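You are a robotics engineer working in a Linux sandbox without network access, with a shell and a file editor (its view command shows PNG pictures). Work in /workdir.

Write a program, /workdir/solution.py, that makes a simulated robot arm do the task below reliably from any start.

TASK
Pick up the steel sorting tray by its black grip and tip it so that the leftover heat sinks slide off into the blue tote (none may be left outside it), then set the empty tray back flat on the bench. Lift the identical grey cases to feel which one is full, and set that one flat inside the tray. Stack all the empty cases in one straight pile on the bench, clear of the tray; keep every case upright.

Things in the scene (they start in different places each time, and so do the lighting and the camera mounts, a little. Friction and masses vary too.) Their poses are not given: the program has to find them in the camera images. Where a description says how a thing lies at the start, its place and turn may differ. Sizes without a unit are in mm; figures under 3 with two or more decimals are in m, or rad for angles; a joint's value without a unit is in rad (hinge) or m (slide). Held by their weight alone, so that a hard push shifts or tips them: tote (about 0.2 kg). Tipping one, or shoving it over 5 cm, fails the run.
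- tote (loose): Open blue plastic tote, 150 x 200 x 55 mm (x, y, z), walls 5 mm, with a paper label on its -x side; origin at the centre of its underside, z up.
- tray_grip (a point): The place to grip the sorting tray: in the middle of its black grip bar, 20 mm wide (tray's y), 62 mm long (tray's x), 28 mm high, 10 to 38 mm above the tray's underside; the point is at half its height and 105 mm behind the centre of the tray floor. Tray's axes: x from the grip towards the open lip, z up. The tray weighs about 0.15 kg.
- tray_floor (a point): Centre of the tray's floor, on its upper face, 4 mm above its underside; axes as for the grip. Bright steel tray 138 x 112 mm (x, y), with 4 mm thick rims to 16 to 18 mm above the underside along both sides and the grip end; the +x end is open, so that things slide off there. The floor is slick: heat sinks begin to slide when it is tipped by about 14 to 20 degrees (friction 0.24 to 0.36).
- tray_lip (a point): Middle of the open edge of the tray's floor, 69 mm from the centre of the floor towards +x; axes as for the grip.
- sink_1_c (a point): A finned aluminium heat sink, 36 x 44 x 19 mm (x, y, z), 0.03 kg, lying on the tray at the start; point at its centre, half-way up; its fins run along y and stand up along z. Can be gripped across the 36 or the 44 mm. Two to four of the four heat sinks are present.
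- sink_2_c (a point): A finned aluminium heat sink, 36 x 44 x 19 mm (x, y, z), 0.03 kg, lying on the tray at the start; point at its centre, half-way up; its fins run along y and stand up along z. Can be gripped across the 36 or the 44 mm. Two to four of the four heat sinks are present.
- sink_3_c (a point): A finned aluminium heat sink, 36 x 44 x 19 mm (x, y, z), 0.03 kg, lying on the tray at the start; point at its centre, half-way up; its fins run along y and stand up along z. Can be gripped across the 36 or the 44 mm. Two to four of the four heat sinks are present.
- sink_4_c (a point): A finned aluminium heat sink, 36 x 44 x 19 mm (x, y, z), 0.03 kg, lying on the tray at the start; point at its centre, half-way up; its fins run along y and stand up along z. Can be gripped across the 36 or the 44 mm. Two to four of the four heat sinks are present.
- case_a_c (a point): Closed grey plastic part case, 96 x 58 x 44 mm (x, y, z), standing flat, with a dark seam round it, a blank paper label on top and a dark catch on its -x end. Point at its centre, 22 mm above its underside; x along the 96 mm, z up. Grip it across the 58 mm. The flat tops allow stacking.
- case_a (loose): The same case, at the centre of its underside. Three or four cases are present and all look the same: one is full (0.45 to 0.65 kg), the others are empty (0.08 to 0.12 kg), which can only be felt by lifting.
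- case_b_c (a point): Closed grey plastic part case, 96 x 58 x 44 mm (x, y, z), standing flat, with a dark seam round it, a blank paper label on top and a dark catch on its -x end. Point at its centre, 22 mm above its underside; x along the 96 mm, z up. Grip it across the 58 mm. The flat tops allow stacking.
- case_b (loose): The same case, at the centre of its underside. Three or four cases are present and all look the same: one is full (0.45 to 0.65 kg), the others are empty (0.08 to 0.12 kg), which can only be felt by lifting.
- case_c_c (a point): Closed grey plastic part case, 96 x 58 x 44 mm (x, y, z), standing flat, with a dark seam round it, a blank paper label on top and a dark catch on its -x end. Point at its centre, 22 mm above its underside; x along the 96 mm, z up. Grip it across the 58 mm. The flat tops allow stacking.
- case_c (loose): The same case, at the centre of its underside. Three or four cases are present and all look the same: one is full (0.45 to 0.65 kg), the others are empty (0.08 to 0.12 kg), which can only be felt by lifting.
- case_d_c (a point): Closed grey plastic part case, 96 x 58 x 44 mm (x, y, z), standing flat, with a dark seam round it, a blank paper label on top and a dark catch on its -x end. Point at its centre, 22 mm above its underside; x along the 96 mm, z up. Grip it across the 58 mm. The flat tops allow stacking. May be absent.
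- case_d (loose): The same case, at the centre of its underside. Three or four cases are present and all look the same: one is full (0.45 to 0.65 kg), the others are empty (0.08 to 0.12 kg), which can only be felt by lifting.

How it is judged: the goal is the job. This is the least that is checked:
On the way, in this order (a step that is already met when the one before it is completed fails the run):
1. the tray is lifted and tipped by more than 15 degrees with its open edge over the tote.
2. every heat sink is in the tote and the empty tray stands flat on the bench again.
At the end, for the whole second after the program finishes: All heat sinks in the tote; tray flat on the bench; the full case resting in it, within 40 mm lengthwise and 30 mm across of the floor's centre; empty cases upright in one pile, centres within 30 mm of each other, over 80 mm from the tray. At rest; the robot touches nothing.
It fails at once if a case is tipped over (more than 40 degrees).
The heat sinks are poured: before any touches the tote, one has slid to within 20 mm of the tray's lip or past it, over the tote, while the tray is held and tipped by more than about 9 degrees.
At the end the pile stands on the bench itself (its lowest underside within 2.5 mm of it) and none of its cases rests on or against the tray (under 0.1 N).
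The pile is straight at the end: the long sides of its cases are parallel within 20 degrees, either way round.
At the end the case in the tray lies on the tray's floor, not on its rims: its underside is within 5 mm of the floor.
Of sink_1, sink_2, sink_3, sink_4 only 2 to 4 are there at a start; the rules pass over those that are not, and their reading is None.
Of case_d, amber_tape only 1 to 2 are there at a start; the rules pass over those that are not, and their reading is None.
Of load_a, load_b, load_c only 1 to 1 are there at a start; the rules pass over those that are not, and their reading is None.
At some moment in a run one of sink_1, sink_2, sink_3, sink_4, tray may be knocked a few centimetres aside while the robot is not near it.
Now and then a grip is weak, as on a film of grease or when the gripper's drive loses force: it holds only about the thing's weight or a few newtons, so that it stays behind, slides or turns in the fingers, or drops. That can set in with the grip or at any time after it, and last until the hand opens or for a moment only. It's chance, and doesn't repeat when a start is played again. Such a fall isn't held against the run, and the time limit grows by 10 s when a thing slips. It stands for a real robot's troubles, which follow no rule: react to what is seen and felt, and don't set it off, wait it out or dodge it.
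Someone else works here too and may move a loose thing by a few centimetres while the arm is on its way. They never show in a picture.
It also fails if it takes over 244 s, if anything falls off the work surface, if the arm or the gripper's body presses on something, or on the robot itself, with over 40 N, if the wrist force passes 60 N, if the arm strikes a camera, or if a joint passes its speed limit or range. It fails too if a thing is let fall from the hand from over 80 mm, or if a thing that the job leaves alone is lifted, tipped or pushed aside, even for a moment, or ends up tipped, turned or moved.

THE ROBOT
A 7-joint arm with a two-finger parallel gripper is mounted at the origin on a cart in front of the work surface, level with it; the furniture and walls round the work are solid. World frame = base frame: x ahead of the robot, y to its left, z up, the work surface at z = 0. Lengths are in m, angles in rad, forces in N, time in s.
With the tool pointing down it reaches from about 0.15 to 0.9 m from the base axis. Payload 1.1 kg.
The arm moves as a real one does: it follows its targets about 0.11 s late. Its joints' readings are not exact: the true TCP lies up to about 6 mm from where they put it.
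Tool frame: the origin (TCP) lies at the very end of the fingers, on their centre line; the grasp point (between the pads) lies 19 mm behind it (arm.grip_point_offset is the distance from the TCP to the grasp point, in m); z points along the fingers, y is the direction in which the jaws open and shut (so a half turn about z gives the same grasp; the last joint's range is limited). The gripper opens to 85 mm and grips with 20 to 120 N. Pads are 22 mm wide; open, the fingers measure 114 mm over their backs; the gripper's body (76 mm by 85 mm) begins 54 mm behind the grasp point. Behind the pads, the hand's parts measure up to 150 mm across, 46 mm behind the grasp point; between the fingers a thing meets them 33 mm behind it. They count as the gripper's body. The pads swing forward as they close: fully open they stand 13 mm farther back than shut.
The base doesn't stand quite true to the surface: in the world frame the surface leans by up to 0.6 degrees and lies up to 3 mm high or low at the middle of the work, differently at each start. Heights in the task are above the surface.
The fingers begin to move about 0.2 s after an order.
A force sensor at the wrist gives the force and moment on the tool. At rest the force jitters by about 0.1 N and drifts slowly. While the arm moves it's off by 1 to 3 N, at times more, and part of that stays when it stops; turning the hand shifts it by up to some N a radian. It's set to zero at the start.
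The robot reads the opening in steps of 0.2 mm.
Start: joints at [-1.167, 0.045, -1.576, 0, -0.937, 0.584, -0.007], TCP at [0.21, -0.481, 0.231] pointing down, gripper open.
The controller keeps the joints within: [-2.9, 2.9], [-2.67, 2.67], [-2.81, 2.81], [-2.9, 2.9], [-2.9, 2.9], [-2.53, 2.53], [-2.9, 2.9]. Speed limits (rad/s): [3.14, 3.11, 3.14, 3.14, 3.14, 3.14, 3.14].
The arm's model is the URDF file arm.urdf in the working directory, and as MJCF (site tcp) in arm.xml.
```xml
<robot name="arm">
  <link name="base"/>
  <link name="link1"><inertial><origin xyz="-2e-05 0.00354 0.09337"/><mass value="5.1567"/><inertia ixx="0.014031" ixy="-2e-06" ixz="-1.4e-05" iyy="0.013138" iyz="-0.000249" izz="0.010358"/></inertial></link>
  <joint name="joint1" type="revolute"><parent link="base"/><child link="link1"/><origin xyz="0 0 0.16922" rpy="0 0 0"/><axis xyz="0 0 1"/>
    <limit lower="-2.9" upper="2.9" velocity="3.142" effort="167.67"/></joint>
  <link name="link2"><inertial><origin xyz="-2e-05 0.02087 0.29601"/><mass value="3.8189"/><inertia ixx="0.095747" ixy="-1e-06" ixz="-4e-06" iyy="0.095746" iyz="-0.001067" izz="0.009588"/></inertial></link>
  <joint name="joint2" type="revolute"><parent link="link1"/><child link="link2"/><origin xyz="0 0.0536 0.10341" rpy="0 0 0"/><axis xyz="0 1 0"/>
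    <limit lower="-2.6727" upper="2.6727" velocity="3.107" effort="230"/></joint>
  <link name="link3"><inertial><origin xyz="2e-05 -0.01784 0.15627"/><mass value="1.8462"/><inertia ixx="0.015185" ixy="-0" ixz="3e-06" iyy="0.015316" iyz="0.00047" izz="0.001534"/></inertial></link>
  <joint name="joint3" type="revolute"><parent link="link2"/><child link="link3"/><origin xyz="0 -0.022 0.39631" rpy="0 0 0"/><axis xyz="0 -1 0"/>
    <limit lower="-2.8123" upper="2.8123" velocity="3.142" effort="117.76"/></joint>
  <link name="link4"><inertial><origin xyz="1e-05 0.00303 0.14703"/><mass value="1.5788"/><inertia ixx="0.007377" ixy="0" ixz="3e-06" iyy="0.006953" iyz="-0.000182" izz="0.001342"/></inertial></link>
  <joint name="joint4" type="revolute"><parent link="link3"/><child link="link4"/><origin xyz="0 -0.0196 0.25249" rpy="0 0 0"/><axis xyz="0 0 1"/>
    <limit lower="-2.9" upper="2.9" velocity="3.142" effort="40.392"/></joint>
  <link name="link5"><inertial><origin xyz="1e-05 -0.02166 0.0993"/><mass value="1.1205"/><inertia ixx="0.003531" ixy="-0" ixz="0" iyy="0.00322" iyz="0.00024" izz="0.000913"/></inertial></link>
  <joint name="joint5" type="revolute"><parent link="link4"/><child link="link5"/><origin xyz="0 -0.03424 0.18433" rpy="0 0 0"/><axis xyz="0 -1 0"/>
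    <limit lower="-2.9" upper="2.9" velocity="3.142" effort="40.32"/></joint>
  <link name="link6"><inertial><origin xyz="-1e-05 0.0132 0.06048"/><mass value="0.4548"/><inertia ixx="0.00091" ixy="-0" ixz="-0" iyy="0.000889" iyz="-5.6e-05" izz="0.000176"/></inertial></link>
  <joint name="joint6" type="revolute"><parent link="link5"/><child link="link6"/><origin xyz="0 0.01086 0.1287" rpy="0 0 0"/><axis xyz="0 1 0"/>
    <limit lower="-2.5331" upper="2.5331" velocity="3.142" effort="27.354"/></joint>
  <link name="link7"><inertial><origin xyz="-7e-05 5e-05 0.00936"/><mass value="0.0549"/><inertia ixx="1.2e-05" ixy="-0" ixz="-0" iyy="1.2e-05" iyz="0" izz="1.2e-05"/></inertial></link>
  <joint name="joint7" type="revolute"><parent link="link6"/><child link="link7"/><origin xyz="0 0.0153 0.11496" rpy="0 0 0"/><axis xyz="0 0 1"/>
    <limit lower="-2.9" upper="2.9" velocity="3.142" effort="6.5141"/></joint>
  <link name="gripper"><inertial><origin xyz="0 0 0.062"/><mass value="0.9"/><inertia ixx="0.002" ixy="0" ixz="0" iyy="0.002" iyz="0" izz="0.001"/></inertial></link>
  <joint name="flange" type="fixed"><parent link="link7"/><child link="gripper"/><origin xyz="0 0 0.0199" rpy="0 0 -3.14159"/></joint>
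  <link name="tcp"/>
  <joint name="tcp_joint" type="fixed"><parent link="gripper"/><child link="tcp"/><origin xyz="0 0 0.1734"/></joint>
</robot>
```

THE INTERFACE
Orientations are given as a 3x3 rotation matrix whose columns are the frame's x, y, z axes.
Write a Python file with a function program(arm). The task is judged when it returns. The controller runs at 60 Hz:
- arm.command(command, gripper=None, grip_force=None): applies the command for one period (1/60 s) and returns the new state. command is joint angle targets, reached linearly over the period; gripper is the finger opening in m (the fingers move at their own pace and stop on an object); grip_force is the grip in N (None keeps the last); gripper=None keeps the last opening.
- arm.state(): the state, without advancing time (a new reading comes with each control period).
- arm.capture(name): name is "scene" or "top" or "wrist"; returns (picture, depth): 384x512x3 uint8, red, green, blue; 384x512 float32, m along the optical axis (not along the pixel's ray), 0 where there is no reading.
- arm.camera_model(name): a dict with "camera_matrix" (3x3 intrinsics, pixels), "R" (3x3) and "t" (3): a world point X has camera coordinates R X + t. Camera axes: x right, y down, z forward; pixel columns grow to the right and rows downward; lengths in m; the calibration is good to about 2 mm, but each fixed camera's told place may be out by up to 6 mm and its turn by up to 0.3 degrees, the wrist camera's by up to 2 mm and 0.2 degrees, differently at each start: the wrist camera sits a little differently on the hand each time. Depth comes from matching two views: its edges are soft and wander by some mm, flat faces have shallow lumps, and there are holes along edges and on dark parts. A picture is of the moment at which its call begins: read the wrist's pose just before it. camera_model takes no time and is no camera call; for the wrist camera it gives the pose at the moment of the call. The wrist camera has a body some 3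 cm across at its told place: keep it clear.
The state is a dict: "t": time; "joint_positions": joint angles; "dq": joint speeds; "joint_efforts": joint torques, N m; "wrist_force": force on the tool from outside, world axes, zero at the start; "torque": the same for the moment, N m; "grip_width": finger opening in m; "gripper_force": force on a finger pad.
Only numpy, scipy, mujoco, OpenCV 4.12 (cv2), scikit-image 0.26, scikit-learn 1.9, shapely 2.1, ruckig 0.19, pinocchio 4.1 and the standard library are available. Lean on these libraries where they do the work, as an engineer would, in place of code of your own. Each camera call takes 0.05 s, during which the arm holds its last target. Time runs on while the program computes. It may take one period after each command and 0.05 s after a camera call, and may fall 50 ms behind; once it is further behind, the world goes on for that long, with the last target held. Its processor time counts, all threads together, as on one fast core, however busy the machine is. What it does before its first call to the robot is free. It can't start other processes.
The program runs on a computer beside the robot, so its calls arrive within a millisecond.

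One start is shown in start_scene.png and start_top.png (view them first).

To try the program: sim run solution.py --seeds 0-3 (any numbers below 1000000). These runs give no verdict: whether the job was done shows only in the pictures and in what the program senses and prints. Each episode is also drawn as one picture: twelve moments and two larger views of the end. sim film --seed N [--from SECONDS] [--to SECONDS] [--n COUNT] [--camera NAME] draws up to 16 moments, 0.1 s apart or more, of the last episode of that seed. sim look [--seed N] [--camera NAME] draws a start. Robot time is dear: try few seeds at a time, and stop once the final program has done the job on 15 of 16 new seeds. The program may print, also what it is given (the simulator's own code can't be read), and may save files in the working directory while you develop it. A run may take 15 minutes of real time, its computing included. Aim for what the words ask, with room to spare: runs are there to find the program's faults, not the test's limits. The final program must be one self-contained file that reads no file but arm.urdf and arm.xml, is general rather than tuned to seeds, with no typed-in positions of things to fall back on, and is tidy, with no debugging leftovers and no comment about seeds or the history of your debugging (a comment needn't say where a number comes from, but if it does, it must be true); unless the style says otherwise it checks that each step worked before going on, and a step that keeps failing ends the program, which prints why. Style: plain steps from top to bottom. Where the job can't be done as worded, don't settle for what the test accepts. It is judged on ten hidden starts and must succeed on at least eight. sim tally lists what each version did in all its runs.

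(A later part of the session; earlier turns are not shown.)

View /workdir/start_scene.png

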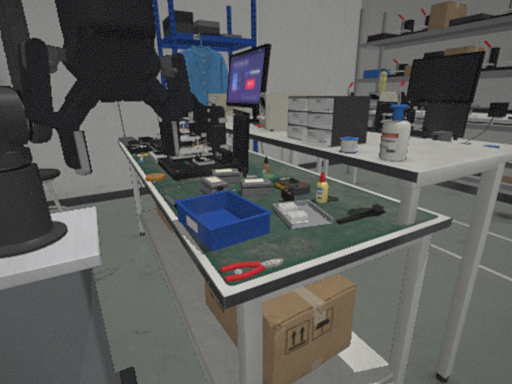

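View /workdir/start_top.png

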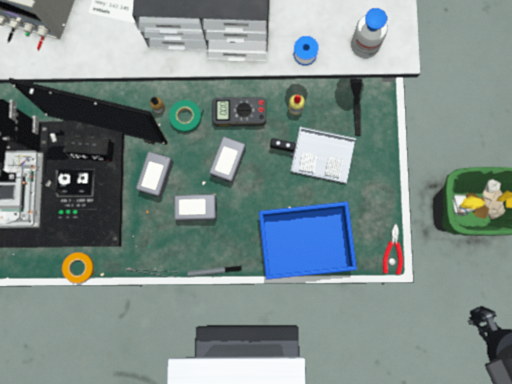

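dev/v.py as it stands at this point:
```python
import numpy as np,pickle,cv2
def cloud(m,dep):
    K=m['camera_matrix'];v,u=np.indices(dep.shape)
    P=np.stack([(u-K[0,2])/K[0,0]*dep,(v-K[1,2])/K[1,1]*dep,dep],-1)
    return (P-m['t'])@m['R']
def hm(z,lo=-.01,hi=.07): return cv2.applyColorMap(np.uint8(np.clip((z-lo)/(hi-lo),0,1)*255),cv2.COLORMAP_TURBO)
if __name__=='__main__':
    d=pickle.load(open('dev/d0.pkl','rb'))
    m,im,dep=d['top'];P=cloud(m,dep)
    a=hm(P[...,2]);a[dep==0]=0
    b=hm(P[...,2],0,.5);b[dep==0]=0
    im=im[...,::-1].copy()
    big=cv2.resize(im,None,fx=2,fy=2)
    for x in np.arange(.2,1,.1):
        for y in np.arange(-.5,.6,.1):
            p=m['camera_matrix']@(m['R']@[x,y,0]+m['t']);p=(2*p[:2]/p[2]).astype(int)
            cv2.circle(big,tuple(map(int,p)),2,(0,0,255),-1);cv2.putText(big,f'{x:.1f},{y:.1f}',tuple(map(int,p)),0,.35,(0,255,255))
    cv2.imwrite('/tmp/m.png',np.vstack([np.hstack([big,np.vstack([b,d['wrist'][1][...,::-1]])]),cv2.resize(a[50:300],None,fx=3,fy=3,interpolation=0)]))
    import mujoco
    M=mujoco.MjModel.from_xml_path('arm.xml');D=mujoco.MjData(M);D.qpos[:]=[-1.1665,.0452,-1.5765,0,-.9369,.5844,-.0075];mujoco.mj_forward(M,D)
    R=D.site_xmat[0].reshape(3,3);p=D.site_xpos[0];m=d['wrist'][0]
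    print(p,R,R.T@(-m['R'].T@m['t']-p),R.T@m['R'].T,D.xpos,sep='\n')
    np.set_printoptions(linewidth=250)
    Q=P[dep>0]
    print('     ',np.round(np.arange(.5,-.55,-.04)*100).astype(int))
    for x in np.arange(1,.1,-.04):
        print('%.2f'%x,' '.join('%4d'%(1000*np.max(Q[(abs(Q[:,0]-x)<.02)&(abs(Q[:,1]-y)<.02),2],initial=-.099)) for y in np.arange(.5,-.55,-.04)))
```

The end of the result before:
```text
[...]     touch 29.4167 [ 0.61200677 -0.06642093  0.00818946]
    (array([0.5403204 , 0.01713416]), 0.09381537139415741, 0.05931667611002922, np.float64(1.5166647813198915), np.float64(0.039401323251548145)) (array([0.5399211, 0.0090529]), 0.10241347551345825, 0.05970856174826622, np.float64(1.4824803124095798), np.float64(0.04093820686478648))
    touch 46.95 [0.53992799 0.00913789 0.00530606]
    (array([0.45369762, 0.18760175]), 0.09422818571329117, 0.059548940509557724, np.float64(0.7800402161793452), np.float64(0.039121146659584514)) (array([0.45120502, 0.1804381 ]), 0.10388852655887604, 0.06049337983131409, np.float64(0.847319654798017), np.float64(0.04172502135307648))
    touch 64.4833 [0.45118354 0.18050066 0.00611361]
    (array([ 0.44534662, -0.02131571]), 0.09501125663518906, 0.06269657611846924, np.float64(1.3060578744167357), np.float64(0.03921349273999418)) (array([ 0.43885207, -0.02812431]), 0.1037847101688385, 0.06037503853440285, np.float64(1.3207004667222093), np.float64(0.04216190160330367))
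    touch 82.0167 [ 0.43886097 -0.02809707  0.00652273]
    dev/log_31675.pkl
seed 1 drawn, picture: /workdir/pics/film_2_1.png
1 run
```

```bash
cd /workdir; cat > dev/show.py <<'E'
import sys,pickle,numpy as np,cv2
sys.path.insert(0,'dev');from v import *
L=pickle.load(open(sys.argv[1],'rb'));idx=eval(sys.argv[2]);T=[]
for i in idx:
    n,st,m,im,dep=L['c'][i];P=cloud(m,dep);a=hm(P[...,2],-.01,.11);a[dep==0]=0;im=im[...,::-1].copy()
    cv2.putText(im,f"{i} t={st['t']:.1f}",(5,20),0,.6,(0,255,255),2);T.append(np.hstack([im,a]))
if len(T)%2:T.append(T[0]*0)
cv2.imwrite(sys.argv[3] if len(sys.argv)>3 else '/tmp/m.png',np.vstack([np.hstack(T[i:i+2]) for i in range(0,len(T),2)]))
E
mv dev/log_31675.pkl dev/probe.pkl
python3 dev/show.py dev/probe.pkl "[2,3,4,5,7,10,12,13]"; python3 dev/show.py dev/probe.pkl "[14,16,17,18,19,20,21,-1]" /tmp/n.png
cat > dev/f.py <<'E'
import sys,pickle,numpy as np,mujoco
np.set_printoptions(precision=2,suppress=True,linewidth=200)
L=pickle.load(open(sys.argv[1],'rb'));M=mujoco.MjModel.from_xml_path('arm.xml');D=mujoco.MjData(M)
def fk(q): D.qpos[:]=q;mujoco.mj_forward(M,D);return D.site_xpos[0].copy()
a,b,k=float(sys.argv[2]),float(sys.argv[3]),int(sys.argv[4])
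for q,s in [x for x in L['s'] if a<=x[1]['t']<=b][::k]:
    c=fk(q);p=fk(s['joint_positions'])
    print('%.2f'%s['t'],'%.1f'%(c[2]*1e3),np.round(p*1e3,1),s['wrist_force'],s['torque'],'w%.1f g%.0f'%(s['grip_width']*1e3,s['gripper_force']),(s['joint_efforts']-D.qfrc_bias)[1:3])
E
python3 dev/f.py dev/probe.pkl 9 84 24; python3 dev/f.py dev/probe.pkl 46.7 47.3 1
```

View /tmp/m.png

View /tmp/n.png

```text
9.00 52.1 [609.4 -62.8  61.1] [-0.2  -0.42 -0.36] [-0.01  0.01 -0.01] w50.1 g0 [12.75 -5.7 ]
9.40 18.0 [610.4 -65.   24.5] [-0.39  0.37 -0.74] [-0.01  0.01  0.  ] w50.1 g0 [10.35 -5.04]
9.80 5.9 [611.4 -66.2   6.5] [-0.19 -0.25  0.6 ] [-0.01  0.01 -0.01] w50.1 g0 [ 9.44 -4.98]
10.20 5.9 [611.6 -66.2   6.1] [-0.09 -0.1   0.11] [-0.01  0.01 -0.  ] w50.1 g0 [10.96 -5.37]
10.60 5.9 [611.6 -66.2   6.1] [-0.03 -0.08 -0.02] [-0.    0.   -0.01] w29.2 g0 [12.14 -5.68]
11.00 5.9 [611.7 -66.2   6.3] [-1.    1.81 15.9 ] [-0.29  0.86 -0.11] w18.5 g96 [12.34 -5.62]
11.40 5.9 [611.7 -66.2   6.3] [-0.94  1.96 16.05] [-0.28  0.87 -0.11] w18.5 g96 [12.35 -5.63]
11.85 13.6 [611.6 -66.3   6.6] [-0.75 -0.48  5.51] [-0.34  0.45 -0.03] w18.5 g96 [-9.4   0.05]
12.25 25.9 [611.2 -66.2  23.6] [-0.1   0.48 -1.91] [0.11 0.01 0.02] w18.5 g96 [-9.24  5.71]
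12.65 25.9 [611.3 -66.2  25.6] [-0.05  0.16 -2.01] [ 0.12  0.02 -0.01] w18.5 g96 [-12.43   6.85]
13.05 25.9 [611.5 -66.2  25.8] [-0.13  0.11 -2.05] [ 0.11  0.03 -0.01] w18.5 g96 [-12.55   6.9 ]
13.50 31.1 [611.2 -66.2  27.4] [-0.34  0.16 -2.65] [0.12 0.03 0.  ] w18.5 g96 [-15.62   7.84]
13.90 64.1 [611.8 -66.3  56.6] [ 0.51 -0.21 -2.17] [0.13 0.03 0.01] w18.5 g96 [-11.68   6.9 ]
14.30 75.9 [611.7 -66.2  75.9] [ 0.09  0.02 -2.23] [ 0.11  0.03 -0.02] w18.5 g96 [-11.01   6.44]
14.85 75.9 [611.4 -66.2  75.9] [-0.15  0.08 -2.34] [ 0.11  0.02 -0.  ] w18.5 g96 [-10.29   6.58]
15.25 76.1 [604.3 -65.4  77.5] [ 0.12  0.   -2.64] [ 0.11  0.   -0.  ] w18.5 g96 [-17.   -6.9]
15.65 77.0 [563.6 -57.5  77.1] [-0.66  0.25 -2.73] [ 0.12 -0.    0.  ] w18.5 g96 [-16.75  -6.67]
16.05 78.1 [502.7 -44.7  78.5] [-0.66 -0.58 -3.41] [ 0.12 -0.    0.02] w18.5 g96 [-12.65  -4.9 ]
16.45 78.9 [456.4 -34.6  79.2] [-0.25  0.44 -2.54] [ 0.12  0.02 -0.  ] w18.5 g96 [-8.07 -3.27]
16.85 79.0 [444.1 -31.5  79. ] [-0.1  -0.04 -2.45] [ 0.11 -0.01  0.  ] w18.5 g96 [-10.4   -3.96]
17.30 79.1 [443.9 -31.4  78.8] [-0.27  0.   -2.46] [ 0.11  0.   -0.01] w18.5 g96 [-11.96  -4.09]
17.70 101.7 [442.4 -33.1  91.5] [ 0.5   1.44 -3.11] [0.03 0.01 0.  ] w18.5 g96 [-9.85  7.57]
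18.10 109.1 [443.2 -35.4 107.9] [ 0.28  0.08 -2.4 ] [-0.07 -0.    0.  ] w18.5 g96 [-9.08  6.66]
18.55 109.9 [443.6 -35.  109.3] [-0.3   0.01 -2.31] [-0.08  0.01  0.  ] w18.5 g96 [-6.12  7.24]
18.95 126.3 [443.9 -39.1 123.1] [ 0.27  0.15 -2.8 ] [-0.16  0.02  0.  ] w18.5 g96 [12.02  7.31]
19.35 138.1 [443.3 -44.4 138. ] [-0.12 -0.02 -2.69] [-0.23  0.02 -0.  ] w18.5 g96 [8.02 6.09]
19.75 138.1 [442.8 -43.9 138.2] [-0.16 -0.19 -1.63] [-0.28  0.03 -0.  ] w18.3 g99 [10.13  6.69]
20.20 144.5 [442.7 -45.  141.4] [-0.22  1.11 -1.18] [-0.29  0.03  0.  ] w18.3 g99 [12.8   7.67]
20.60 162.4 [442.2 -55.2 158.9] [-0.79 -0.77 -2.07] [-0.41  0.04  0.  ] w18.3 g99 [9.05 5.93]
21.00 165.2 [441.7 -57.6 165.1] [-0.1   0.06 -1.66] [-0.42  0.04  0.  ] w18.3 g99 [8.52 6.13]
21.45 167.2 [441.6 -57.4 165.7] [ 0.01 -0.06 -1.63] [-0.42  0.04  0.01] w18.3 g99 [15.04  7.97]
21.85 177.7 [441.4 -67.2 176.9] [ 0.06 -0.59 -1.22] [-0.52  0.04 -0.  ] w18.3 g99 [4.55 4.94]
22.30 177.6 [441.  -66.7 177.4] [-0.17 -0.03 -1.75] [-0.5   0.04  0.01] w18.3 g99 [0.04 4.73]
22.70 141.5 [442.8 -52.8 154.2] [-0.63 -2.22 -0.9 ] [-0.37  0.03  0.  ] w18.3 g99 [-8.86 -5.71]
23.10 129.6 [443.4 -39.4 130.5] [-0.42  0.28 -2.08] [-0.24  0.02 -0.  ] w18.3 g99 [-9.94 -4.63]
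23.55 126.1 [443.3 -41.2 129.2] [-0.26 -0.26 -1.06] [-0.24  0.04  0.01] w18.3 g99 [-12.75  -6.56]
23.95 82.5 [443.8 -34.9  93.4] [-0.14  1.51 -1.27] [-0.01  0.01 -0.  ] w18.3 g99 [15.84 -3.33]
24.35 79.0 [444.2 -31.7  80.1] [-0.11 -0.52 -1.09] [ 0.04  0.01 -0.01] w18.3 g99 [ 9.88 -3.31]
24.80 79.0 [443.4 -31.9  78.1] [ 0.14  0.23 -1.55] [ 0.04 -0.   -0.  ] w18.3 g99 [13.37  6.1 ]
25.20 78.4 [466.5 -35.1  78.3] [ 0.22 -0.06 -1.47] [0.04 0.03 0.  ] w18.3 g99 [15.82  8.87]
25.60 77.3 [524.1 -47.2  77.4] [-0.24 -0.39 -1.61] [ 0.03  0.01 -0.  ] w18.3 g99 [12.84  8.28]
26.00 76.3 [582.5 -59.4  75.9] [-0.62  0.51 -0.83] [0.03 0.   0.01] w18.3 g99 [8.58 6.35]
26.40 75.9 [609.8 -65.6  75.7] [-0.08 -0.23 -1.81] [ 0.03  0.   -0.  ] w18.3 g99 [7.22 5.16]
26.80 75.9 [611.5 -66.2  76. ] [-0.19 -0.16 -1.29] [0.04 0.01 0.  ] w18.3 g99 [10.17  6.65]
27.20 69.9 [611.1 -66.2  74.7] [ 0.11 -0.07 -0.93] [0.04 0.01 0.  ] w18.3 g99 [13.15  0.03]
27.60 31.5 [611.3 -66.3  40.9] [ 0.78  0.34 -1.59] [0.04 0.02 0.  ] w18.3 g99 [10.  -4.2]
28.00 17.9 [611.3 -66.3  17.9] [-0.02 -0.1  -1.36] [ 0.03  0.02 -0.  ] w18.3 g99 [ 8.54 -4.2 ]
28.40 17.4 [611.6 -66.4  18. ] [ 0.18  0.02 -1.46] [0.04 0.02 0.  ] w18.3 g99 [ 8.59 -4.93]
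28.80 13.1 [611.5 -66.4  14.1] [ 0.14  0.3  -1.14] [ 0.04  0.02 -0.  ] w18.3 g99 [10.17 -4.64]
29.20 8.8 [611.5 -66.4   9.9] [-0.11  0.46 -0.1 ] [-0.11  0.04 -0.01] w18.3 g99 [10.74 -4.99]
29.60 8.2 [612.1 -66.4   7.9] [-0.33  1.62  5.08] [-0.67  0.21 -0.11] w18.3 g100 [ 9.56 -5.45]
30.00 8.2 [612.1 -66.4   7.9] [-0.44  1.65  4.79] [-0.68  0.21 -0.11] w18.3 g100 [ 7.41 -5.31]
30.40 8.2 [612.  -66.4   7.8] [0.05 0.29 0.07] [-0.01  0.    0.  ] w50.1 g0 [ 4.7  -4.61]
30.80 8.2 [612.  -66.4   7.8] [0.04 0.21 0.19] [-0.  0.  0.] w50.1 g0 [ 1.97 -3.98]
31.20 42.2 [608.3 -66.   21.8] [ 0.09  1.24 -0.7 ] [-0.    0.02 -0.  ] w50.1 g0 [-20.16   9.83]
31.60 117.5 [612.6 -66.5 106. ] [ 0.34  0.2  -0.66] [-0.    0.01 -0.01] w50.1 g0 [-5.09  4.06]
32.00 125.9 [611.3 -66.3 125.7] [0.09 0.08 0.05] [-0.  0. -0.] w50.1 g0 [-7.03  4.76]
32.40 125.9 [611.3 -66.3 125.7] [0.04 0.04 0.02] [-0. -0.  0.] w50.1 g0 [-6.99  5.39]
32.80 125.6 [611.2 -66.1 127.9] [0.11 0.58 0.64] [-0.01 -0.    0.  ] w80.0 g0 [-11.55  -7.04]
33.20 124.5 [597.7 -53.3 126.9] [ 0.82 -0.3  -0.08] [-0.01 -0.   -0.  ] w80.0 g0 [-12.27  -6.31]
33.60 122.8 [578.7 -30.8 125.4] [-0.23  0.89 -0.45] [-0.   -0.01  0.  ] w80.0 g0 [-11.46  -6.02]
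34.00 121.2 [558.4  -6.7 123.8] [-0.49 -1.61  0.4 ] [-0.  0.  0.] w80.0 g0 [-10.37  -5.52]
34.40 120.2 [544.4   9.8 122.6] [-0.33  0.24 -1.21] [ 0.01 -0.    0.01] w80.0 g0 [-9.66 -5.14]
34.80 120.0 [540.6  15.5 121.5] [-0.34  0.06  0.33] [-0.01  0.   -0.  ] w80.0 g0 [-10.   -5.3]
35.20 120.0 [540.2  16.9 120.1] [-0.19  0.49  0.25] [ 0.01 -0.    0.01] w80.0 g0 [-10.46  -5.37]
35.65 92.3 [541.8  16.5 107.7] [0.17 0.06 1.18] [0.01 0.   0.02] w80.0 g0 [18.15 -7.79]
36.05 59.9 [539.    9.4  60.8] [-0.24  0.66 -0.46] [-0.    0.    0.01] w80.0 g0 [ 5.49 -3.56]
36.45 59.9 [539.8   9.1  59.7] [-0.43  0.65  0.27] [0.   0.   0.01] w80.0 g0 [ 5.73 -4.  ]
36.90 43.8 [540.9   9.1  51.9] [-0.7   0.26  0.24] [ 0.  0. -0.] w80.0 g0 [14.59 -6.31]
37.30 24.9 [539.3   9.1  25.3] [-0.    0.78 -0.27] [ 0.    0.01 -0.  ] w80.0 g0 [ 7.47 -4.4 ]
37.70 24.9 [539.8   9.1  24.8] [-0.16  0.65  0.25] [-0.  0.  0.] w80.0 g0 [ 7.18 -4.61]
38.10 24.9 [539.8   9.   24.8] [-0.08  0.75  0.24] [-0.    0.    0.01] w80.0 g0 [ 5.68 -4.48]
38.50 15.7 [540.7   9.   20.7] [0.3  0.83 0.38] [0.01 0.01 0.  ] w80.0 g0 [13.36 -5.81]
38.90 4.9 [539.6   9.    5.2] [-0.49  0.55 -0.49] [-0.    0.01  0.01] w80.0 g0 [ 8.84 -4.79]
39.30 4.9 [539.9   9.    4.8] [-0.25  0.65  0.48] [0.01 0.01 0.  ] w80.0 g0 [ 8.79 -4.87]
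39.70 4.9 [539.9   9.    4.8] [-0.04  0.74  0.34] [0. 0. 0.] w80.0 g0 [ 7.98 -4.78]
40.10 4.9 [540.7   9.    5.3] [ 8.66 -0.95  6.07] [-0.17 -0.78 -0.  ] w57.3 g64 [ 9.1 -5.5]
40.50 4.9 [540.8   9.    5.3] [-3.47 -0.24 25.84] [-0.08  1.3   0.04] w57.3 g67 [ 7.44 -5.01]
40.90 6.6 [540.8   9.    5.3] [-3.46 -0.18 25.58] [-0.08  1.29  0.03] w57.3 g67 [ 1.6  -4.07]
41.30 22.4 [538.    9.   15.9] [ 0.49  0.88 -0.09] [-0.    0.01  0.01] w57.3 g64 [-10.13   6.28]
41.70 24.9 [539.8   9.   24.7] [-0.32  0.75 -0.74] [-0.01  0.    0.01] w57.3 g64 [-10.08   6.21]
42.10 24.9 [539.9   9.   24.9] [-0.22  0.62 -0.77] [-0.01  0.    0.01] w57.3 g64 [-10.29   6.14]
42.50 24.9 [539.9   9.   24.9] [-0.21  0.62 -0.8 ] [-0.    0.    0.01] w57.3 g64 [-10.66   6.15]
42.90 24.9 [539.9   9.   24.9] [-0.21  0.67 -0.85] [-0.    0.01  0.01] w57.3 g64 [-11.02   6.14]
43.35 48.0 [539.4   9.   37.5] [-0.76  0.25 -0.63] [0.   0.01 0.  ] w57.3 g64 [-15.69   7.67]
43.75 74.9 [540.8   9.   74.4] [-0.4   0.39  0.05] [-0.01  0.01  0.01] w57.3 g64 [-6.6   4.62]
44.15 74.9 [540.    9.1  75.2] [-0.11  0.67 -0.71] [-0.    0.01  0.  ] w57.3 g64 [-5.8   4.98]
44.55 74.9 [540.    9.1  75.2] [-0.1   0.59 -0.72] [0. 0. 0.] w57.3 g64 [-3.76  4.72]
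45.05 66.4 [539.9   9.1  74.6] [-0.23  0.44 -0.65] [-0.    0.04  0.01] w57.3 g64 [16.62 -6.16]
45.45 26.1 [539.5   9.1  35.1] [-0.97  0.2   0.03] [-0.    0.01  0.  ] w57.3 g64 [ 9.5  -4.36]
45.85 14.9 [539.8   9.1  15. ] [-0.34  0.58 -0.72] [-0.   -0.01  0.01] w57.3 g64 [ 8.71 -4.53]
46.25 13.8 [540.1   9.1  15. ] [-0.47  0.56 -0.52] [-0.    0.02  0.01] w57.3 g64 [11.71 -5.35]
46.65 8.2 [539.9   9.1   9.5] [-0.22  0.41 -0.97] [-0.    0.01  0.  ] w57.3 g64 [10.5  -4.89]
47.05 5.3 [540.    9.1   5.3] [-2.65  0.31 16.95] [0.03 0.91 0.01] w57.3 g66 [ 9.59 -4.88]
47.45 5.3 [540.    9.1   5.3] [-2.73  0.42 17.04] [0.03 0.92 0.01] w57.3 g66 [ 9.59 -4.83]
47.85 5.3 [539.9   9.1   5. ] [-0.12  0.63  0.35] [0.   0.01 0.  ] w80.0 g0 [ 7.9  -4.08]
48.25 5.3 [539.9   9.1   5. ] [-0.16  0.62  0.42] [ 0.01 -0.    0.  ] w80.0 g0 [ 5.65 -3.4 ]
48.65 24.8 [537.2   9.1   9. ] [-1.04  0.18 -1.17] [0.01 0.02 0.01] w80.0 g0 [-22.87   9.94]
49.05 105.4 [540.8   9.2  88.9] [ 0.77 -0.08  1.56] [0.   0.   0.01] w80.0 g0 [-6.17  5.24]
49.45 124.9 [539.9   9.1 124.7] [-0.38  0.42  0.01] [-0.01  0.01  0.  ] w80.0 g0 [-7.35  4.81]
49.85 124.9 [539.7   9.1 124.7] [-0.22  0.51  0.14] [-0.  0.  0.] w80.0 g0 [-7.26  5.28]
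50.25 124.8 [540.   11.3 126. ] [0.45 0.88 0.06] [-0.    0.01  0.01] w80.0 g0 [-12.12  -5.93]
50.65 124.0 [527.2  34.  125.1] [0.38 1.16 1.02] [-0.   -0.01  0.  ] w80.0 g0 [-11.88  -6.14]
51.05 122.7 [504.3  78.7 123.9] [-1.06  0.1  -0.21] [-0.   -0.    0.01] w80.0 g0 [-10.7  -5.7]
51.45 121.2 [479.  131.  122.5] [-1.01  0.33  0.77] [-0.    0.01  0.  ] w80.0 g0 [-9.79 -5.3 ]
51.85 120.3 [459.8 170.6 121.4] [ 0.87 -0.06  1.57] [0.01 0.   0.01] w80.0 g0 [-9.92 -5.27]
52.25 120.0 [453.5 186.4 120.4] [-0.35  0.79  0.49] [-0.   -0.    0.01] w80.0 g0 [-10.31  -5.28]
52.65 120.0 [453.7 187.3 120. ] [0.   0.29 0.26] [-0.   -0.    0.01] w80.0 g0 [-10.17  -5.4 ]
53.10 103.7 [454.6 187.7 115.5] [-0.3   0.86  0.73] [-0.   -0.01  0.01] w80.0 g0 [19.29 -8.58]
53.50 61.7 [450.4 181.1  66.1] [-0.45  1.08 -0.51] [-0.01  0.01  0.01] w80.0 g0 [ 5.89 -3.19]
53.90 60.7 [451.2 180.3  60.6] [-0.19  0.42  0.27] [-0.  0.  0.] w80.0 g0 [ 6.62 -4.05]
54.35 51.1 [452.4 180.8  57.7] [0.59 0.71 0.37] [-0. -0.  0.] w80.0 g0 [15.84 -6.88]
54.75 26.3 [450.7 180.1  28.7] [ 0.05  0.37 -0.26] [-0.    0.    0.01] w80.0 g0 [ 7.15 -4.33]
55.15 25.7 [451.2 180.3  25.6] [0.03 0.69 0.18] [-0.   -0.01  0.01] w80.0 g0 [ 7.25 -4.65]
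55.55 25.7 [451.2 180.3  25.6] [0.15 0.8  0.26] [-0.   -0.    0.01] w80.0 g0 [ 5.68 -4.55]
55.95 20.2 [452.1 180.8  24.3] [-0.05  0.67  0.29] [-0.   -0.    0.01] w80.0 g0 [14.5  -6.17]
56.35 6.0 [450.9 180.4   7.5] [-0.22  0.58  0.32] [-0.01 -0.    0.01] w80.0 g0 [ 8.53 -4.75]
56.75 5.7 [451.1 180.5   5.6] [0.24 0.46 0.27] [0. 0. 0.] w80.0 g0 [ 8.77 -4.89]
57.15 5.7 [451.1 180.5   5.6] [0.14 0.46 0.19] [-0.  0.  0.] w80.0 g0 [ 7.93 -4.82]
57.55 5.7 [451.1 180.5   5.6] [0.06 0.52 0.1 ] [-0.01  0.    0.01] w67.4 g0 [ 7.11 -4.75]
57.95 5.7 [452.1 180.7   6. ] [-2.62 -0.87 26.66] [0.2  0.99 0.09] w57.3 g67 [ 7.1  -5.02]
58.35 6.0 [452.1 180.7   6. ] [-2.56 -0.91 26.93] [0.22 0.99 0.09] w57.3 g67 [ 6.25 -4.9 ]
58.75 20.2 [447.7 179.   11.4] [-0.3   0.22 -5.75] [-0.05  0.08  0.01] w57.3 g65 [-15.08  10.56]
59.15 25.7 [451.1 180.3  25.4] [ 0.09  0.64 -5.71] [-0.02  0.02  0.01] w57.3 g65 [-12.55   8.21]
59.55 25.7 [451.2 180.3  25.6] [ 0.01  0.48 -5.67] [-0.02  0.03  0.  ] w57.3 g65 [-12.22   8.36]
59.95 25.7 [451.2 180.3  25.7] [ 0.06  0.51 -5.75] [-0.02  0.03  0.  ] w57.3 g65 [-12.22   8.37]
60.35 25.7 [451.2 180.3  25.7] [ 0.06  0.54 -5.85] [-0.02  0.02  0.  ] w57.3 g65 [-12.23   8.38]
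60.80 39.5 [450.4 180.   31. ] [-0.9   0.04 -5.8 ] [-0.03  0.03  0.  ] w57.3 g65 [-20.07  10.38]
61.20 74.9 [452.2 180.7  71.6] [-1.22  1.36 -5.33] [-0.02  0.02  0.01] w57.3 g65 [-8.24  6.84]
61.60 75.7 [451.3 180.4  76. ] [-0.02  0.27 -5.77] [-0.03  0.02  0.  ] w57.3 g65 [-8.36  7.34]
62.00 75.7 [451.2 180.5  76. ] [-0.11  0.51 -5.68] [-0.02  0.02  0.01] w57.3 g65 [-6.24  7.1 ]
62.50 72.2 [451.2 180.5  76. ] [-0.13  0.29 -5.65] [-0.02  0.03  0.  ] w57.3 g65 [7.8 3. ]
62.90 34.8 [451.2 180.5  45.6] [ 0.41  0.84 -5.59] [-0.02  0.03  0.  ] w57.3 g65 [ 8.89 -2.47]
63.30 15.7 [450.8 180.3  16.1] [ 0.38  0.61 -6.1 ] [-0.02  0.02  0.01] w57.3 g65 [ 4.67 -2.  ]
63.70 15.7 [451.3 180.5  15.8] [ 0.12  0.47 -5.35] [-0.01  0.02  0.02] w57.3 g65 [ 5.   -2.77]
64.10 10.1 [451.2 180.5  11.5] [-0.15  0.71 -5.39] [-0.02  0.03 -0.  ] w57.3 g65 [ 7.99 -2.77]
64.50 6.1 [451.2 180.5   6.1] [-1.85 -1.38 12.57] [-0.06  0.54  0.04] w57.3 g67 [10.75 -3.84]
64.90 6.1 [451.2 180.5   6.1] [-3.04 -1.65 15.22] [0.01 0.71 0.05] w57.3 g67 [ 7.08 -2.8 ]
65.30 6.1 [451.5 180.6   6. ] [0.18 0.72 0.63] [ 0.   -0.01  0.  ] w80.0 g0 [ 6.14 -2.69]
65.70 6.1 [451.5 180.6   5.9] [-0.02  0.72  0.42] [-0.01 -0.01  0.01] w80.0 g0 [ 4.21 -2.7 ]
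66.10 14.7 [450.9 180.4   6.3] [-0.27  0.31 -0.04] [ 0.   -0.03  0.01] w80.0 g0 [-20.35   3.58]
66.50 91.2 [451.4 180.6  71.3] [ 0.93 -0.48  1.33] [-0.   -0.    0.01] w80.0 g0 [-8.78  6.44]
66.90 125.7 [451.8 180.7 125.3] [0.04 0.08 0.46] [-0.01  0.    0.01] w80.0 g0 [-6.47  3.79]
67.30 125.7 [451.  180.4 125.5] [-0.11  0.41  0.26] [-0. -0.  0.] w80.0 g0 [-7.15  5.12]
67.70 125.6 [451.1 180.3 125.8] [-0.15  0.95  0.09] [0.01 0.01 0.01] w80.0 g0 [-11.94   0.82]
68.10 124.9 [450.8 159.9 125.8] [ 1.56 -0.2   0.98] [0.01 0.   0.01] w80.0 g0 [-11.81  -5.61]
68.50 123.4 [448.7 113.2 124.5] [0.76 1.83 0.32] [-0.   -0.01  0.  ] w80.0 g0 [-10.58  -5.7 ]
68.90 121.8 [446.1  53.8 122.8] [-0.39  0.21  0.3 ] [-0.01  0.    0.01] w80.0 g0 [-9.55 -5.28]
69.30 120.5 [443.7   4.4 121.3] [-0.03  0.2  -0.94] [-0.01 -0.    0.01] w80.0 g0 [-9.84 -5.24]
69.70 120.0 [444.6 -18.8 120.6] [0.   0.7  0.02] [-0.01  0.    0.01] w80.0 g0 [-6.53 -5.37]
70.10 120.0 [445.3 -21.1 120.5] [-0.08  0.65  0.17] [-0.    0.    0.01] w80.0 g0 [-1.22 -5.4 ]
70.55 112.5 [445.9 -21.6 119.1] [0.55 0.48 0.55] [0.   0.01 0.01] w80.0 g0 [15.62 -8.01]
70.95 66.0 [439.6 -26.5  74.3] [-0.05 -1.06  0.05] [ 0.   -0.    0.01] w80.0 g0 [ 8.25 -3.84]
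71.35 61.2 [438.8 -28.1  61. ] [-0.15  0.41  0.18] [0.   0.   0.01] w80.0 g0 [ 6.63 -4.13]
71.80 56.7 [439.7 -28.2  60.7] [-0.11  0.38  0.66] [ 0.   -0.01  0.01] w80.0 g0 [15.26 -6.74]
72.20 29.1 [438.4 -28.1  34. ] [ 0.01  0.35 -0.58] [ 0.   -0.    0.01] w80.0 g0 [ 8.4 -4.6]
72.60 26.2 [438.8 -28.2  26. ] [-0.1   0.66  0.63] [ 0.   -0.    0.01] w80.0 g0 [ 7.48 -4.68]
73.00 26.2 [438.8 -28.2  26. ] [-0.14  0.61  0.52] [ 0.   -0.    0.01] w80.0 g0 [ 5.79 -4.59]
73.40 23.6 [439.4 -28.3  26. ] [-0.19  0.86  0.91] [ 0.01 -0.01  0.01] w80.0 g0 [13.66 -6.07]
73.80 7.8 [438.6 -28.2  10.7] [-0.01  0.36  0.37] [ 0.   -0.01  0.01] w80.0 g0 [ 9.18 -4.89]
74.20 6.2 [438.8 -28.2   6.1] [-0.23  0.71  0.27] [0.   0.   0.01] w80.0 g0 [ 8.82 -4.91]
74.60 6.2 [438.8 -28.2   6.1] [-0.28  0.58  0.22] [ 0.01 -0.01  0.01] w80.0 g0 [ 7.89 -4.84]
75.00 6.2 [438.8 -28.2   6.1] [0.13 0.75 0.24] [ 0.   -0.01  0.01] w78.6 g0 [ 7.05 -4.78]
75.40 6.2 [439.7 -28.3   6.5] [-3.47 -0.37 26.8 ] [0.03 1.33 0.04] w57.3 g66 [ 6.85 -5.24]
75.80 6.2 [439.7 -28.3   6.5] [-3.55 -0.49 26.91] [0.03 1.33 0.05] w57.3 g66 [ 6.85 -5.24]
76.20 16.9 [437.4 -28.1   8.9] [-0.29  0.72 -1.89] [-0.    0.01  0.01] w57.3 g64 [-14.93   6.85]
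76.60 26.2 [439.  -28.3  25.7] [ 0.04  0.73 -0.61] [0. 0. 0.] w57.3 g64 [-8.7   5.58]
77.00 26.2 [438.8 -28.3  26.1] [ 0.09  0.65 -0.89] [-0.    0.    0.01] w57.3 g64 [-9.58  6.15]
77.40 26.2 [438.8 -28.3  26.1] [-0.05  0.54 -0.78] [-0.    0.01  0.01] w57.3 g64 [-9.58  6.17]
77.80 26.2 [438.8 -28.3  26.1] [-0.12  0.59 -0.84] [0.   0.01 0.  ] w57.3 g64 [-9.58  6.17]
78.25 32.5 [438.2 -28.2  27.5] [ 0.21  0.95 -1.46] [-0.01  0.01  0.01] w57.3 g64 [-16.74   7.65]
78.65 72.0 [439.6 -28.2  65.2] [ 0.42  0.26 -0.43] [-0.    0.01  0.01] w57.3 g64 [-7.01  5.28]
79.05 76.2 [439.  -28.1  76.4] [-0.05  0.73 -0.8 ] [0.   0.   0.01] w57.3 g64 [-6.42  5.2 ]
79.45 76.2 [439.  -28.1  76.4] [-0.09  0.7  -0.83] [-0.    0.01  0.  ] w57.3 g64 [-4.35  4.97]
79.95 75.4 [439.  -28.1  76.4] [-0.02  0.59 -0.67] [-0.01 -0.    0.  ] w57.3 g64 [0.01 4.08]
80.35 44.3 [439.6 -28.2  56.1] [ 0.03  0.12 -0.41] [-0.    0.01  0.01] w57.3 g64 [13.23 -5.32]
80.75 16.5 [438.2 -28.   18.5] [-0.86  1.02 -0.85] [0.   0.01 0.01] w57.3 g64 [ 5.87 -3.81]
81.15 16.2 [438.9 -28.1  16.2] [-0.1   0.65 -0.73] [-0.    0.01  0.01] w57.3 g64 [ 7.3 -4.7]
81.55 11.7 [439.  -28.1  13.2] [-0.28  0.91 -0.39] [0.01 0.01 0.01] w57.3 g64 [10.33 -4.79]
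81.95 6.1 [438.9 -28.1   7.4] [-0.18  0.94 -0.72] [0.   0.01 0.01] w57.3 g64 [10.43 -4.86]
82.35 6.5 [438.9 -28.1   6.5] [-3.15  0.92 22.5 ] [0.21 1.13 0.02] w57.3 g66 [ 9.   -4.78]
82.75 6.5 [438.9 -28.1   6.2] [-0.13  0.77  0.34] [0.01 0.01 0.01] w74.8 g0 [ 8.81 -4.41]
83.15 6.5 [438.9 -28.1   6.2] [0.03 0.56 0.39] [0. 0. 0.] w80.0 g0 [ 8.81 -4.41]
83.55 8.8 [438.9 -28.1   6.2] [0.12 0.61 0.4 ] [ 0.01 -0.    0.01] w80.0 g0 [ 0.21 -3.03]
83.95 73.8 [438.2 -28.   51.7] [-1.68  1.23  1.28] [-0.   -0.01  0.  ] w80.0 g0 [-11.71   6.9 ]
46.70 7.5 [539.9   9.1   8.8] [-0.05  0.35 -0.97] [-0.    0.01  0.01] w57.3 g64 [10.55 -4.91]
46.72 7.2 [539.9   9.1   8.5] [-0.05  0.48 -1.13] [0.   0.01 0.  ] w57.3 g64 [10.55 -4.91]
46.73 7.0 [539.9   9.1   8.3] [-0.09  0.18 -0.76] [-0.    0.    0.01] w57.3 g64 [10.56 -4.91]
46.75 6.8 [539.9   9.1   8.1] [-0.22 -0.09 -0.56] [-0.    0.01  0.  ] w57.3 g64 [10.57 -4.91]
46.77 6.5 [539.9   9.1   7.8] [-0.19  0.14 -0.64] [0. 0. 0.] w57.3 g64 [10.57 -4.91]
46.78 6.3 [539.9   9.1   7.6] [-0.08  0.08 -0.84] [0.   0.01 0.01] w57.3 g64 [10.58 -4.91]
46.80 6.1 [539.9   9.1   7.4] [ 0.08  0.32 -0.67] [0.   0.01 0.01] w57.3 g64 [10.59 -4.91]
46.82 5.8 [539.9   9.1   7.1] [ 0.02  0.48 -0.85] [-0.    0.01  0.01] w57.3 g64 [10.59 -4.91]
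46.83 5.6 [539.9   9.1   6.9] [-0.03  0.61 -0.97] [0.   0.   0.01] w57.3 g64 [10.59 -4.91]
46.85 5.4 [539.9   9.1   6.7] [-0.13  0.74 -0.72] [0.   0.01 0.01] w57.3 g64 [10.59 -4.91]
46.87 5.1 [539.9   9.1   6.4] [ 0.01  0.8  -0.58] [-0.    0.01  0.01] w57.3 g64 [10.59 -4.9 ]
46.88 4.9 [539.9   9.1   6.2] [-0.25  0.74 -0.7 ] [-0.    0.    0.01] w57.3 g64 [10.6 -4.9]
46.90 4.7 [539.9   9.1   6. ] [-0.25  0.77 -1.  ] [0. 0. 0.] w57.3 g64 [10.6  -4.91]
46.92 4.4 [539.9   9.1   5.7] [-0.13  0.64 -0.51] [-0.01  0.    0.  ] w57.3 g64 [10.6 -4.9]
46.93 4.2 [539.9   9.1   5.5] [-0.52  0.98 -0.39] [-0.    0.    0.01] w57.3 g64 [10.6  -4.91]
46.95 4.0 [539.9   9.1   5.3] [-0.53  0.85 10.77] [-0.02  0.3   0.02] w57.3 g65 [10.65 -4.97]
46.97 5.3 [539.9   9.1   5.3] [-2.6   0.22 14.67] [-0.01  0.73  0.01] w57.3 g66 [12.8 -5.8]
46.98 5.3 [540.    9.1   5.3] [-2.78  0.6  17.68] [0.08 0.95 0.01] w57.3 g66 [13.04 -5.44]
47.00 5.3 [540.    9.1   5.3] [-2.59  0.4  17.15] [0.02 0.92 0.02] w57.3 g66 [11.29 -5.17]
47.02 5.3 [540.    9.1   5.3] [-2.71  0.61 16.9 ] [0.04 0.9  0.01] w57.3 g66 [10.34 -5.01]
47.03 5.3 [540.    9.1   5.3] [-2.68  0.56 17.13] [0.04 0.93 0.01] w57.3 g66 [ 9.84 -4.92]
47.05 5.3 [540.    9.1   5.3] [-2.65  0.31 16.95] [0.03 0.91 0.01] w57.3 g66 [ 9.59 -4.88]
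47.07 5.3 [539.9   9.1   5.3] [-2.78  0.33 16.98] [0.05 0.92 0.02] w57.3 g66 [ 9.47 -4.86]
47.08 5.3 [540.    9.1   5.3] [-2.65  0.48 17.07] [0.04 0.91 0.01] w57.3 g66 [ 9.44 -4.83]
47.10 5.3 [540.    9.1   5.3] [-2.6   0.43 16.99] [0.04 0.92 0.01] w57.3 g66 [ 9.44 -4.83]
47.12 5.3 [540.    9.1   5.3] [-2.72  0.46 17.11] [0.04 0.91 0.01] w57.3 g66 [ 9.45 -4.83]
47.13 5.3 [540.    9.1   5.3] [-2.81  0.4  17.  ] [0.04 0.92 0.01] w57.3 g66 [ 9.47 -4.82]
47.15 5.3 [539.9   9.1   5.3] [-2.6   0.31 16.91] [0.04 0.91 0.02] w57.3 g66 [ 9.49 -4.82]
47.17 5.3 [539.9   9.1   5.3] [-2.51  0.51 17.01] [0.03 0.91 0.01] w57.3 g66 [ 9.51 -4.82]
47.18 5.3 [539.9   9.1   5.3] [-2.59  0.21 16.99] [0.04 0.91 0.01] w57.3 g66 [ 9.53 -4.82]
47.20 5.3 [539.9   9.1   5.3] [-2.71  0.3  17.08] [0.04 0.92 0.02] w57.3 g66 [ 9.54 -4.83]
47.22 5.3 [539.9   9.1   5.3] [-2.75  0.41 17.07] [0.04 0.92 0.01] w57.3 g66 [ 9.55 -4.82]
47.23 5.3 [540.    9.1   5.3] [-2.6   0.34 17.05] [0.05 0.91 0.01] w57.3 g66 [ 9.56 -4.82]
47.25 5.3 [539.9   9.1   5.3] [-2.65  0.58 16.98] [0.04 0.92 0.01] w57.3 g66 [ 9.57 -4.83]
47.27 5.3 [540.    9.1   5.3] [-2.73  0.36 16.98] [0.04 0.91 0.02] w57.3 g66 [ 9.57 -4.83]
47.28 5.3 [540.    9.1   5.3] [-2.74  0.53 17.03] [0.04 0.91 0.01] w57.3 g66 [ 9.58 -4.82]
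47.30 5.3 [540.    9.1   5.3] [-2.75  0.24 16.9 ] [0.04 0.92 0.01] w57.3 g66 [ 9.58 -4.83]
```

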